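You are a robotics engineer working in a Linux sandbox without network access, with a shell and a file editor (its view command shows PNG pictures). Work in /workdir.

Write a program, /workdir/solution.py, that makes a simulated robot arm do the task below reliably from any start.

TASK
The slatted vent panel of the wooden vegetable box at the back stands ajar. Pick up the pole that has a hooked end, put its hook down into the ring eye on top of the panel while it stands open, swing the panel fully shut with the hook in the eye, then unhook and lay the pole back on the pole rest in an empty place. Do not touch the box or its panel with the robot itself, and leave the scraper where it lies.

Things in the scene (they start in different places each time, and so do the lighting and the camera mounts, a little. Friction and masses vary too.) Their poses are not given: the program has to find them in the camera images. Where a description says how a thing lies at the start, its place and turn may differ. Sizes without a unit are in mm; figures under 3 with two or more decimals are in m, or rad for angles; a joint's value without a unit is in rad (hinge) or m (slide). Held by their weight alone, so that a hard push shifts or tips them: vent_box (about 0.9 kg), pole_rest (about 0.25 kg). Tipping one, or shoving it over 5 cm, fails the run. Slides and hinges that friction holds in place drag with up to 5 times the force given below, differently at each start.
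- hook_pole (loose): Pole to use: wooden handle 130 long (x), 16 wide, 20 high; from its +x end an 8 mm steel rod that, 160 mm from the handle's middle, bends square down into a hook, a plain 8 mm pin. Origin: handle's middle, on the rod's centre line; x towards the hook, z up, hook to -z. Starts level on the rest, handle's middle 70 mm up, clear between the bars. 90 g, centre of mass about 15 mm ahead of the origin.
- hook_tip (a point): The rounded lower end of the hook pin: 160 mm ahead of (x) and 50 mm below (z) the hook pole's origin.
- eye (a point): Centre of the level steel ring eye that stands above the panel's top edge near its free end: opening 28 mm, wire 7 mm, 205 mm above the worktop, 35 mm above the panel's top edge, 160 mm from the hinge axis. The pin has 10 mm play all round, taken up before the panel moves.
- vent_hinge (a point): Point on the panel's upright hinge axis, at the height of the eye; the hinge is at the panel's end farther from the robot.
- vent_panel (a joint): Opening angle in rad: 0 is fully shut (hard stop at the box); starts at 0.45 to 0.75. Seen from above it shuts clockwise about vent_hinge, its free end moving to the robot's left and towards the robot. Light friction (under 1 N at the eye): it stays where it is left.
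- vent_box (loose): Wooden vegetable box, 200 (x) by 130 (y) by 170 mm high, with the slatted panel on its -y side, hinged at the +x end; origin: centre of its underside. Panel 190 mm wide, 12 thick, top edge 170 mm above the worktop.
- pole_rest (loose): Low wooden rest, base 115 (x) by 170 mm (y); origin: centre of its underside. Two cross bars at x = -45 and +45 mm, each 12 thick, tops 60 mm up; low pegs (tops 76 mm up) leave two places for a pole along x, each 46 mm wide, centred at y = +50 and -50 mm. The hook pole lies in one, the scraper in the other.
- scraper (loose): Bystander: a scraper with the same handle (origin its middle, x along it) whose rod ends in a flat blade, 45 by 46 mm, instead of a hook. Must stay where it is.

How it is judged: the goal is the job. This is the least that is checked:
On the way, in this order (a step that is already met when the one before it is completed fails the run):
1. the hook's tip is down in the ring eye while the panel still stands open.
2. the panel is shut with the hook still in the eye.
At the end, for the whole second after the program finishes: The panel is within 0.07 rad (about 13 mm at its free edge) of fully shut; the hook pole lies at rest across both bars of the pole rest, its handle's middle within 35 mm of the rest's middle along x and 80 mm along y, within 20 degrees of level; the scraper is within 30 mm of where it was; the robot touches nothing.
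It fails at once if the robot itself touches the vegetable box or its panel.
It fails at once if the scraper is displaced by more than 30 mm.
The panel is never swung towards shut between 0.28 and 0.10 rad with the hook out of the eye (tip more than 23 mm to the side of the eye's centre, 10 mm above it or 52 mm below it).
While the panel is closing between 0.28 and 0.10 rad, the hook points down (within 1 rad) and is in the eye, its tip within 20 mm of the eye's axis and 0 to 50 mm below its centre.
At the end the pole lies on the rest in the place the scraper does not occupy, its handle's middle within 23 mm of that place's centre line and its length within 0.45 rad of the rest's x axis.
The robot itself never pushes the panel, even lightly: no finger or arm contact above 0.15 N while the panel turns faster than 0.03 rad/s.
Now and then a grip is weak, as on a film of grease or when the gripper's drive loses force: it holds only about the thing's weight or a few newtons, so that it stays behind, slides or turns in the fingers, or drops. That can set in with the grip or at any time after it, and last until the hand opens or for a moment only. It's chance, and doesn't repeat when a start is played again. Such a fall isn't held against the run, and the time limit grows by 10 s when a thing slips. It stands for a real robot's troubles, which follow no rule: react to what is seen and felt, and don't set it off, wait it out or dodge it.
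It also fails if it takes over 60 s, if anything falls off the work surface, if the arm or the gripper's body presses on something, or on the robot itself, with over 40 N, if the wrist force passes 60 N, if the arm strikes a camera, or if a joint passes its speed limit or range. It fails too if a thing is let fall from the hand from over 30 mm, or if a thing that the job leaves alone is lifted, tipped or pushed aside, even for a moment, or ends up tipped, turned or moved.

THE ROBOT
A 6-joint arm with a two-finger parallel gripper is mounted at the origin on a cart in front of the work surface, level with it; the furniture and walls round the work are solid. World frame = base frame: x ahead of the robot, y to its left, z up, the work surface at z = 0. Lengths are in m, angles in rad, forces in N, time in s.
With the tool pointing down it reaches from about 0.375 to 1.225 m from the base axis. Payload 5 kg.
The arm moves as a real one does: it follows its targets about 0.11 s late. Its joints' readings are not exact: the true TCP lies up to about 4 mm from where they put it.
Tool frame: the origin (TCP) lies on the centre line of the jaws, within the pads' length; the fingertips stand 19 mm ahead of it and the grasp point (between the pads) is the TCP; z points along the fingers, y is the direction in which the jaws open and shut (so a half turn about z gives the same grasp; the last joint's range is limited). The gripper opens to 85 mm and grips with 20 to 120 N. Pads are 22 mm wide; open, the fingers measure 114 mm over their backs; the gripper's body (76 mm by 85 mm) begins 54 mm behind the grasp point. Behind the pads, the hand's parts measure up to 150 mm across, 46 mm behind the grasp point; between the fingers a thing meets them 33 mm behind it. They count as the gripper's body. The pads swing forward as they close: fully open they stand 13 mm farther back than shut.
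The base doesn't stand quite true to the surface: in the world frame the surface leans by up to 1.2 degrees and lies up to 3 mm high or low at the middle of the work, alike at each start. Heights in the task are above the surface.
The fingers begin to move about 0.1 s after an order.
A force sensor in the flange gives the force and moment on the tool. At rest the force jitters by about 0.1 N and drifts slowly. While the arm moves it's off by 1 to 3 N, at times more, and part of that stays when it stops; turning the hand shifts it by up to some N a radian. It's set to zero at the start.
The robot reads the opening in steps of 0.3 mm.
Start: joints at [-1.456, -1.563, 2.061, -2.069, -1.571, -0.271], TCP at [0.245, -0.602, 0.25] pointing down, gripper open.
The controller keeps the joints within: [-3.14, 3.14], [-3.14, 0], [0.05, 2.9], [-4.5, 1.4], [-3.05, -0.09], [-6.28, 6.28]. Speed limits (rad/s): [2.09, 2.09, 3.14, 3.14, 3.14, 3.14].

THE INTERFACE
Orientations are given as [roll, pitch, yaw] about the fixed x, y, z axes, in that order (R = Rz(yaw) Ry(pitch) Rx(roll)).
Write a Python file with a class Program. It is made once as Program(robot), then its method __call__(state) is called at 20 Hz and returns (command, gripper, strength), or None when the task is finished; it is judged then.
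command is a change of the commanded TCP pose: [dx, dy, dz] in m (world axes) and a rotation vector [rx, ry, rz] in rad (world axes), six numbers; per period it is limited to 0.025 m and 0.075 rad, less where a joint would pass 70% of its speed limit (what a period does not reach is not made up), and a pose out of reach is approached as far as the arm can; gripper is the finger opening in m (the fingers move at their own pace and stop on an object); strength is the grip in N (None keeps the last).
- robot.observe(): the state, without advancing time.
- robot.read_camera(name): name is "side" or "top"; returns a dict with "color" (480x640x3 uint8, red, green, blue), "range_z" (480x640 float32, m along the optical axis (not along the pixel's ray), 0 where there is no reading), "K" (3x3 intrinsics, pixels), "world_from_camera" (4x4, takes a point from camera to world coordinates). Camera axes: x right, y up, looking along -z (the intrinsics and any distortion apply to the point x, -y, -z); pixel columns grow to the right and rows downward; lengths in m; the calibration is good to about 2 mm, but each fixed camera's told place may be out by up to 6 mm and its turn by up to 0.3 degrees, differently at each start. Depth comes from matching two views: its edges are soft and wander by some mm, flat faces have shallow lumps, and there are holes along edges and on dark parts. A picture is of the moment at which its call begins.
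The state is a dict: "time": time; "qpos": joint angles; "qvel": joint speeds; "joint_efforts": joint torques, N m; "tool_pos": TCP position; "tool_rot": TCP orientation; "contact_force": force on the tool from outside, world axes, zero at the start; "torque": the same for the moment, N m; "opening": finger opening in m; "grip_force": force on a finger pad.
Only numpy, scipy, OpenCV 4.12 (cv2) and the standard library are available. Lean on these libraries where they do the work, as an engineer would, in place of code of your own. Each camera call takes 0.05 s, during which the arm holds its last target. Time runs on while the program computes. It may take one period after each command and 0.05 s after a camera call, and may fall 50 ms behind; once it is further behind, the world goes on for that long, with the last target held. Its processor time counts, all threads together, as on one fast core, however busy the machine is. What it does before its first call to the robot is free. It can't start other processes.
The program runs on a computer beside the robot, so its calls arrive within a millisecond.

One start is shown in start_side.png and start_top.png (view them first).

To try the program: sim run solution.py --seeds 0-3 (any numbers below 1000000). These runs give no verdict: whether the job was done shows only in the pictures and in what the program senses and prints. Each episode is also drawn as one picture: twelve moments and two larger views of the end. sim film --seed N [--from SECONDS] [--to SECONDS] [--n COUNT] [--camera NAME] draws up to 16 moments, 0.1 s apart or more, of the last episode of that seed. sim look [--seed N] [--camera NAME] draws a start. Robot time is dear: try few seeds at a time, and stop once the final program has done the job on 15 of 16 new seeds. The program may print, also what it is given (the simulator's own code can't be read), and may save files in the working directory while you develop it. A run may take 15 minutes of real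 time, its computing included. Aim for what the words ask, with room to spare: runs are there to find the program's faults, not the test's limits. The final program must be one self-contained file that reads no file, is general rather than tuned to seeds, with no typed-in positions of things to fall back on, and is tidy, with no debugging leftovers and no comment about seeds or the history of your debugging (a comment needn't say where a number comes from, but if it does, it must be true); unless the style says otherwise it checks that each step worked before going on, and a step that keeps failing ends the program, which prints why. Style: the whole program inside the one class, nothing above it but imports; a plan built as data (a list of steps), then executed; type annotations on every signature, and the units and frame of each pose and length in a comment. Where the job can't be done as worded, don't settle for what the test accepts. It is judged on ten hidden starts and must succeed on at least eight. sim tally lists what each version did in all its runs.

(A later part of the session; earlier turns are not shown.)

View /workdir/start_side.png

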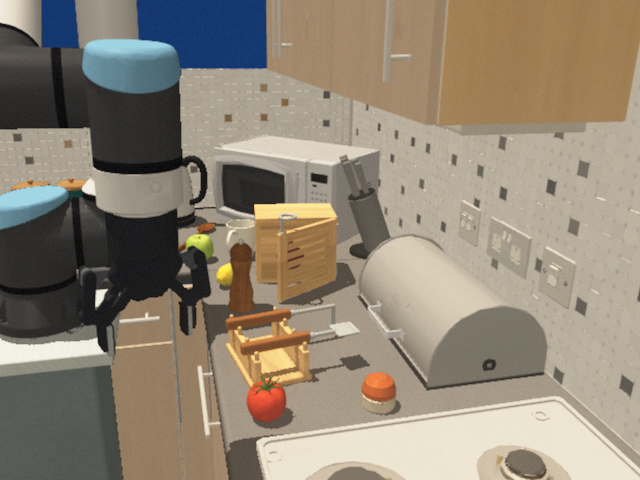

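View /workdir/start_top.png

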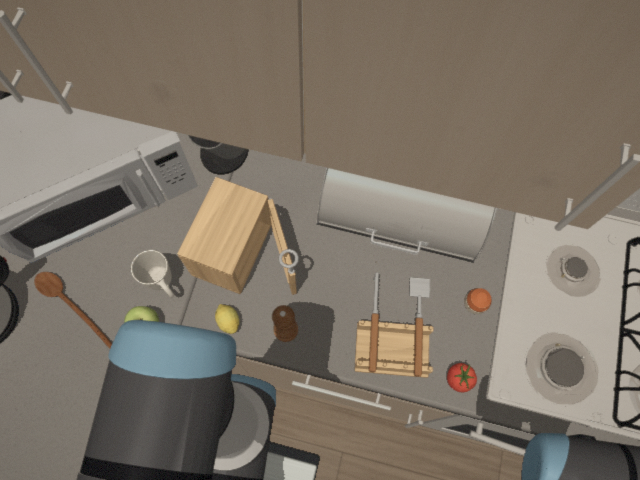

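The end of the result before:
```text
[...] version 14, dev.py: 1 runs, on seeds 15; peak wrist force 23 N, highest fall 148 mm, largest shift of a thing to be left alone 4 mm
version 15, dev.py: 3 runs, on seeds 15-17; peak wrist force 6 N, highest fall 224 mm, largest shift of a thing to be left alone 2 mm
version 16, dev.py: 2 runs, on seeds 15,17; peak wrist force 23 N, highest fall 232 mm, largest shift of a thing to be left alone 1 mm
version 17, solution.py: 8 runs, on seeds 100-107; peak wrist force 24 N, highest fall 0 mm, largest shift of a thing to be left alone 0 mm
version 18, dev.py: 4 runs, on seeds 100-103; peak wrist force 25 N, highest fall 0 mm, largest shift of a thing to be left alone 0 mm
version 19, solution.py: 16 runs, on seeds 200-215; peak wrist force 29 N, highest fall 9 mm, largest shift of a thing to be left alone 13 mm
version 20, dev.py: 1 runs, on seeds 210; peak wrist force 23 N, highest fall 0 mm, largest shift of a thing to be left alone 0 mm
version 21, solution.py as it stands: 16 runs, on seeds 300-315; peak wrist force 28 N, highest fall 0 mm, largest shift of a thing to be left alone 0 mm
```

View /workdir/pics/part_37_310.png

```bash
cd /workdir && sed -n 272,556p solution.py
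```

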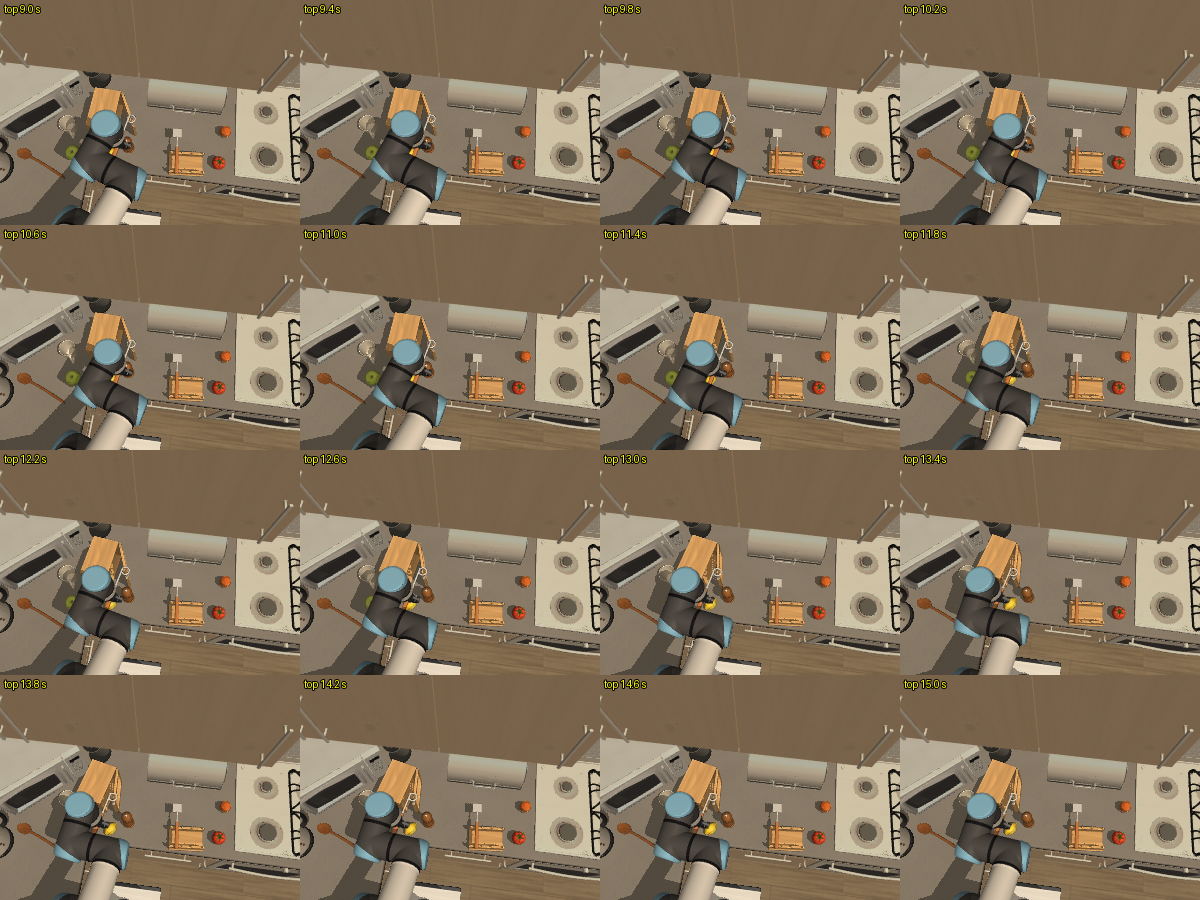

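```text
        at_bars = self.quarters == 0 and np.linalg.norm((self.hand() - self.place)[:3, 3]) < 0.050
        self.released = self.hand() if at_bars else None
        self.holding = self.grip_sound = self.hooked = False
        yield from self.work_jaws(self.JAWS_OPEN)
        self.require(self.state["opening"] > self.JAWS_OPEN - 0.015, "the hand does not open")
        self.strength = self.FIRM
        parked = self.pose((0, -0.280, self.TRAVEL_HEIGHT))  # hand pose, m, rest frame
        yield from self.travel(self.rest @ parked)
        yield from self.wait(0.2)
        self.target = self.hand()

    def find_pole(self) -> Iterator[np.ndarray]:
        """Finds the pole, in its place or wherever it has fallen, and which way up it lies."""
        yield from self.wait(self.PERIOD)
        top, side = self.look("top"), self.look("side")
        rest, _ = self.fit([top], self.rest_model, self.rest, (0.020, 0.020, 0, 0, 0, 0.15))
        self.rest, self.place = rest, rest @ np.linalg.inv(self.rest) @ self.place
        self.obstacles = top.points[np.isfinite(top.points[..., 2])]
        for guess in self.handle_guesses(top):
            pole, score = self.fit_lying_pole(top, side, guess)
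            if score > 0.56:
                break
        else:
            raise self.Failed("the pole is not lying anywhere in sight")
        self.quarters = round(Rotation.from_matrix(pole[:3, :3]).as_euler("xyz")[0] / (np.pi / 2))
        self.pole = self.without_roll(pole)
        if self.released is not None and self.quarters == 0 and self.in_place():
            self.note_error(self.released)

    def check_result(self) -> Iterator[np.ndarray]:
        """Checks the panel and the pole with the arm out of the way."""
        yield from self.wait(self.PERIOD)
        top = self.look("top")
        self.box, _ = self.fit([top], self.lid_model, self.box, (0.020, 0.020, 0, 0, 0, 0.15))
        self.find_eye(top, np.arange(0, 1.0, 0.15))
        self.shut = self.panel_angle() < 3 * self.SHUT
        self.require(self.quarters == 0, "the pole does not lie hook down")
        self.require(self.in_place(), "the pole is out of its place")
        self.require(self.shut, "the panel is still open")

    # ---------------------------------------------------------------- the pole and its rest

    def lie(self) -> np.ndarray:
        """The pole's pose, when last seen, in the frame of its place."""
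        return np.linalg.inv(self.place) @ self.pole

    def in_place(self) -> bool:
        """Whether the pole, when last seen, lay level on the bars between its pegs."""
        lie = self.lie()
        near = np.all(np.abs(lie[:3, 3]) < (0.025, 0.018, 0.008))  # m, frame of the place
        return bool(near and abs(self.yaw(lie)) < 0.35 and abs(self.pitch(lie)) < 0.1)

    def tilt(self) -> float:
        """How far the pole has turned in the fingers, rad."""
        return abs(self.pitch(self.held))

    def note_error(self, hand: np.ndarray) -> None:
        """The jaws centre the pole, so any sideways offset seen from this hand pose is the cameras' or the arm's."""
        self.error = (np.linalg.inv(hand) @ self.pole)[1, 3] * hand[:3, 1]

    def check_seat(self) -> None:
        """Fails, and grips harder, if the pole was last seen to have slid or turned in the fingers."""
        along, _, down = (self.held - self.grasped)[:3, 3]  # m, hand frame
        if np.hypot(along, down) > self.MAX_SLIDE or self.tilt() > self.MAX_TILT:
            self.strength, self.grip_sound = self.HARDEST, False
            raise self.Failed("the pole slides or turns in the fingers")

    def grasp_in_place(self) -> np.ndarray:
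        """The hand pose on the handle as near the balance point as the bars allow."""
        ahead = self.lie()[0, 3]  # m, along the rest's x
        along = np.clip(self.BALANCE, -self.BAR_GAP - ahead, self.BAR_GAP - ahead)  # m, pole frame
        return self.pose(self.apply(self.pole, (along, 0, -0.005)), self.yaw(self.pole))

    def grasp_astray(self) -> np.ndarray:
        """A hand pose on the handle of a fallen pole at which the hand clears all round it."""
        self.require(abs(self.pitch(self.pole)) < 0.5, "the pole leans too steeply to be gripped")
        # The bars' top edges, m, rest frame: the depth picture shows them too low.
        bars = [(x, y, 0.060) for x in (-0.051, -0.039, 0.039, 0.051) for y in np.linspace(-0.085, 0.085, 171)]
        # High points beside the rest are the parked arm; those beyond it are the cupboards.
        x, _, z = self.obstacles.T
        standing = (z > 0.012) & ((z < self.APPROACH_HEIGHT) | (x > self.rest[0, 3] + 0.120))
        points = np.vstack([self.obstacles[standing], self.apply(self.rest, bars)])
        for along in (0.015, 0.005, 0.025, -0.005, 0.035, -0.015, -0.025, -0.035):  # m, pole frame
            x, y, z = self.apply(self.pole, (along, 0, -0.002))
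            grasp = self.pose((x, y, max(z, 0.023)), self.yaw(self.pole))  # fingertips above the worktop
            local = self.apply(np.linalg.inv(grasp), points)  # m, hand frame
            local = local[(np.abs(local[:, 1]) > 0.020) | (local[:, 2] > 0.040)]  # all but the pole
            hits = sum(np.sum((np.abs(local[:, :2]) < column[:2]).all(axis=1) & (local[:, 2] > column[2]))
                       for column in self.HAND_COLUMNS)
            if hits < 8 and np.hypot(x, y) > self.MIN_REACH:
                return grasp
        raise self.Failed("there is no room for the hand round the fallen pole")

    def hand_for_place(self) -> np.ndarray:
        """The upright hand pose at which the pole, once level, lies in its place."""
        along, across, above = np.linalg.inv(self.held)[:3, 3]  # the grasp point, m, pole frame
        return self.place @ self.pose((np.clip(along, -self.BAR_GAP, self.BAR_GAP), across, above))

    def perch_on_pegs(self) -> Iterator[np.ndarray]:
        """Sets one edge of a pole that is not hook down on the pegs: let go, it rolls a quarter turn back.

        Starts just above the bars and finds the pegs by touch. Offsets are in m, hand frame.
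        """
        back = -np.sign(self.quarters)  # the way along y to that edge
        overlap = 0.3 * self.HANDLE_SECTION[self.quarters % 2]
        yield from self.move(self.target @ self.pose((0, back * 0.004, -0.002)), 0.05, limit=1.0)
        missed = yield from self.move(self.target @ self.pose((0, back * 0.021, 0)), 0.012, limit=0.6)
        if missed:
            yield from self.move(self.raised(self.target, 0.030), 0.10, limit=12.0)
            raise self.Failed("the pegs are not to be felt")
        touching = self.target
        for offset in ((0, -back * 0.002, 0.017), (0, back * overlap, 0.017)):
            yield from self.move(touching @ self.pose(offset), 0.08, limit=6.0)
        yield from self.move(touching @ self.pose((0, back * overlap, 0.005)), 0.015, limit=1.0)

    # ---------------------------------------------------------------- the hook and the eye

    def eye_pose(self, angle: float) -> np.ndarray:
        """The eye's pose at a panel angle, rad; its x points at the hinge."""
        return self.box @ self.pose(self.HINGE, angle) @ self.pose((-self.EYE_ARM, 0, 0))

    def angle_about_hinge(self, point: np.ndarray) -> float:
        """The panel angle, rad, at which the panel points at `point`, m."""
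        arm = self.HINGE - self.apply(np.linalg.inv(self.box), point)  # m, box frame
        return float(np.arctan2(arm[1], arm[0]))

    def panel_angle(self) -> float:
        return self.angle_about_hinge(self.eye)

    def tip_offset(self) -> np.ndarray:
        """From the eye's centre to the hook's tip, m."""
        return self.apply(self.hand() @ self.held, self.TIP) - self.eye

    def hand_for_tip(self, tip: np.ndarray, yaw: float) -> np.ndarray:
        """The upright hand pose with heading `yaw`, rad, that puts the hook's tip at `tip`, m."""
        return self.pose(tip - self.apply(self.pose((0, 0, 0), yaw) @ self.held, self.TIP), yaw)

    def hooking_yaw(self) -> float:
        """A heading, rad, that keeps the whole swing in reach and the wrist out of the top camera's way."""
        eyes = [self.eye_pose(angle)[:3, 3] for angle in np.linspace(self.panel_angle(), -0.06, 4)]
        for yaw in np.arange(-0.2, -1.2, -0.05):
            if min(np.hypot(*self.hand_for_tip(eye, yaw)[:2, 3]) for eye in eyes) > self.MIN_REACH + 0.015:
                return float(yaw)
        raise self.Failed("the eye is out of reach")

    def swing_to(self, goal: float, limit: float) -> Iterator[np.ndarray]:
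        """Moves the pin along the eye's arc far enough to bring the panel to `goal`, rad."""
        yaw = self.yaw(self.target)
        tip = self.apply(self.target @ self.held, self.TIP)
        hinge = self.apply(self.box, self.HINGE)
        arm = self.eye - hinge - (0, 0, self.HOOK_DEPTH)  # from the hinge to a tip centred in the eye, m
        ahead = self.panel_angle() - self.angle_about_hinge(tip)  # of the pin, rad
        pushing = ahead * self.EYE_ARM > 0.006
        sweep = goal - self.panel_angle() - (0 if pushing else self.LEAD / self.EYE_ARM - ahead)  # rad

        def on_arc(share: float) -> np.ndarray:
            return hinge + self.apply(self.pose((0, 0, 0), share * sweep - ahead), arm)

        def path(share: float) -> np.ndarray:
            return self.hand_for_tip(on_arc(share) + (1 - share) * (tip - on_arc(0)), yaw)

        speed = 0.04  # mean, m/s
        yield from self.follow(path, max(0.7, abs(sweep) * self.EYE_ARM / speed), limit)

    def check_hooked(self) -> Iterator[np.ndarray]:
        yield from self.sight_hook_and_eye()
        offset = self.tip_offset()
        self.require(np.hypot(*offset[:2]) < 0.016 and -0.040 < offset[2] < -0.008, "the tip is not down in the eye")
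        self.check_seat()

    # ---------------------------------------------------------------- motion

    def hand(self) -> np.ndarray:
        """The measured hand pose."""
        roll, pitch, yaw = self.state["tool_rot"]
        return np.linalg.inv(self.surface) @ self.pose(self.state["tool_pos"], yaw, pitch, roll) @ self.FLIP

    def command(self, target: np.ndarray) -> np.ndarray:
        """Makes `target` the commanded hand pose; returns the change in world axes, m and rad."""
        old, new = self.surface @ self.target, self.surface @ target
        self.target = target
        return np.r_[new[:3, 3] - old[:3, 3], Rotation.from_matrix(new[:3, :3] @ old[:3, :3].T).as_rotvec()]

    def wait(self, seconds: float) -> Iterator[np.ndarray]:
        for _ in range(round(seconds / self.PERIOD)):
            yield np.zeros(6)

    def work_jaws(self, opening: float) -> Iterator[np.ndarray]:
        """Orders an opening, m, and waits until the fingers stand still."""
        self.opening = opening
        yield from self.wait(0.3)
        for _ in range(12):
            before = self.state["opening"]
            yield from self.wait(0.1)
            if abs(self.state["opening"] - before) < 0.0005:
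                return

    def check_grip(self) -> None:
        """Fails if the jaws have lost the pole, or their force."""
        if self.holding and self.state["opening"] < 0.7 * self.HANDLE_SECTION[0]:
            self.holding = self.grip_sound = False
            raise self.Failed("the pole has slipped out of the hand")
        if self.grip_sound and self.state["grip_force"] < self.strength / 2:
            self.strength, self.grip_sound = self.HARDEST, False
            raise self.Failed("the grip has gone weak")

    def follow(self, path: Callable[[float], np.ndarray], seconds: float,
               limit: float) -> Generator[np.ndarray, None, bool]:
        """Eases the hand through the poses path(0..1); stops, with False, if the load changes by `limit`, N.

        The load is the force beyond the sensor's error, or the moment over the pole's length.
        """
        count = max(4, int(np.ceil(seconds / self.PERIOD)))
        shares = 0.5 - 0.5 * np.cos(np.pi * np.arange(1, count + 1) / count)
        shares = np.r_[shares, 1, 1]  # the arm follows two periods late
        force, torque = np.array(self.state["contact_force"]), np.array(self.state["torque"])
        for share, stride in zip(shares, np.diff(shares, append=1)):
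            yield self.command(path(share))
            try:
                self.check_grip()
            except self.Failed:  # brake gently: a jolt would shake a loose pole out
                for braking in share + stride * np.cumsum((0.8, 0.6, 0.4, 0.2)):
                    yield self.command(path(min(braking, 1)))
                raise
            by_force = np.linalg.norm(self.state["contact_force"] - force) - self.FORCE_NOISE
            by_torque = np.linalg.norm(self.state["torque"] - torque) / self.TIP[0]
            if max(by_force, by_torque) > limit:
                yield self.command(self.hand())
                yield from self.wait(0.2)
                return False
        return True

    def move(self, goal: np.ndarray, speed: float, limit: float) -> Generator[np.ndarray, None, bool]:
        """Moves the hand straight to the pose `goal` at up to `speed`, m/s; see follow."""
        start = self.target
        shift = goal[:3, 3] - start[:3, 3]
        turn = Rotation.from_matrix(goal[:3, :3] @ start[:3, :3].T).as_rotvec()

        def path(share: float) -> np.ndarray:
            pose = self.pose(start[:3, 3] + share * shift)
            pose[:3, :3] = Rotation.from_rotvec(share * turn).as_matrix() @ start[:3, :3]
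            return pose

        distance = np.linalg.norm(shift)
        turn_rate = 1.1  # rad/s
        acceleration = 0.5 if self.holding and not self.grip_sound else 1.0  # m/s^2
        times = (distance / speed, np.linalg.norm(turn) / turn_rate, np.sqrt(2 * distance / acceleration))
        return (yield from self.follow(path, np.pi / 2 * max(times), limit))

    def move_freely(self, goal: np.ndarray) -> Iterator[np.ndarray]:
        self.require((yield from self.move(goal, 0.38, limit=25.0)), "the way is blocked")

    def travel(self, goal: np.ndarray) -> Iterator[np.ndarray]:
        """Takes the hand up, across above everything on the worktop, and down to the pose `goal`."""
        height = self.TRAVEL_HEIGHT + (self.TIP[0] * np.sin(self.tilt()) if self.holding else 0)
        if self.target[2, 3] < height - 0.010:
            yield from self.move_freely(self.raised(self.target, height - self.target[2, 3]))
        if goal[2, 3] < height - 0.010:
            yield from self.move_freely(self.raised(goal, height - goal[2, 3]))
        yield from self.move_freely(goal)

    # ---------------------------------------------------------------- finding things

    def find_worktop(self) -> None:
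        """Measures the worktop's colour in both cameras and its lean in the top one."""
        for name in ("side", "top"):
            shot = self.robot.read_camera(name)
            points, colour = self.cloud(shot)[::3, ::3], shot["color"][::3, ::3] + 4.0  # m, world frame
            low = (np.abs(points[..., 2]) < 0.025) & (np.hypot(points[..., 0], points[..., 1]) < 0.9)
            self.white[name] = np.median(colour[low], axis=0).astype(np.float32)
        bare = points[low & (np.abs(np.log(colour / self.white["top"])).max(axis=2) < 0.15)]
        middle = np.r_[np.median(bare[:, :2], axis=0), 0.0]
        design = np.c_[(bare - middle)[:, :2], np.ones(len(bare))]

        def misfit(plane: np.ndarray) -> np.ndarray:
            return design @ plane - bare[:, 2]

        slope_x, slope_y, height = least_squares(misfit, np.zeros(3), loss="cauchy", f_scale=0.004).x
        self.surface = self.pose(middle, pitch=-slope_x, roll=slope_y) @ self.pose(-middle)
        # The worktop's height in the world is known better than the camera's.
        self.shift["top"] = np.array([0, 0, -height])

    def align_side_camera(self) -> None:
        """Shifts the side camera so that it sees the eye where the top camera does."""
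        seen, score = self.fit([self.look("side")], self.ring_model, self.pose(self.eye), (0.025, 0, 0.025, 0, 0, 0))
```

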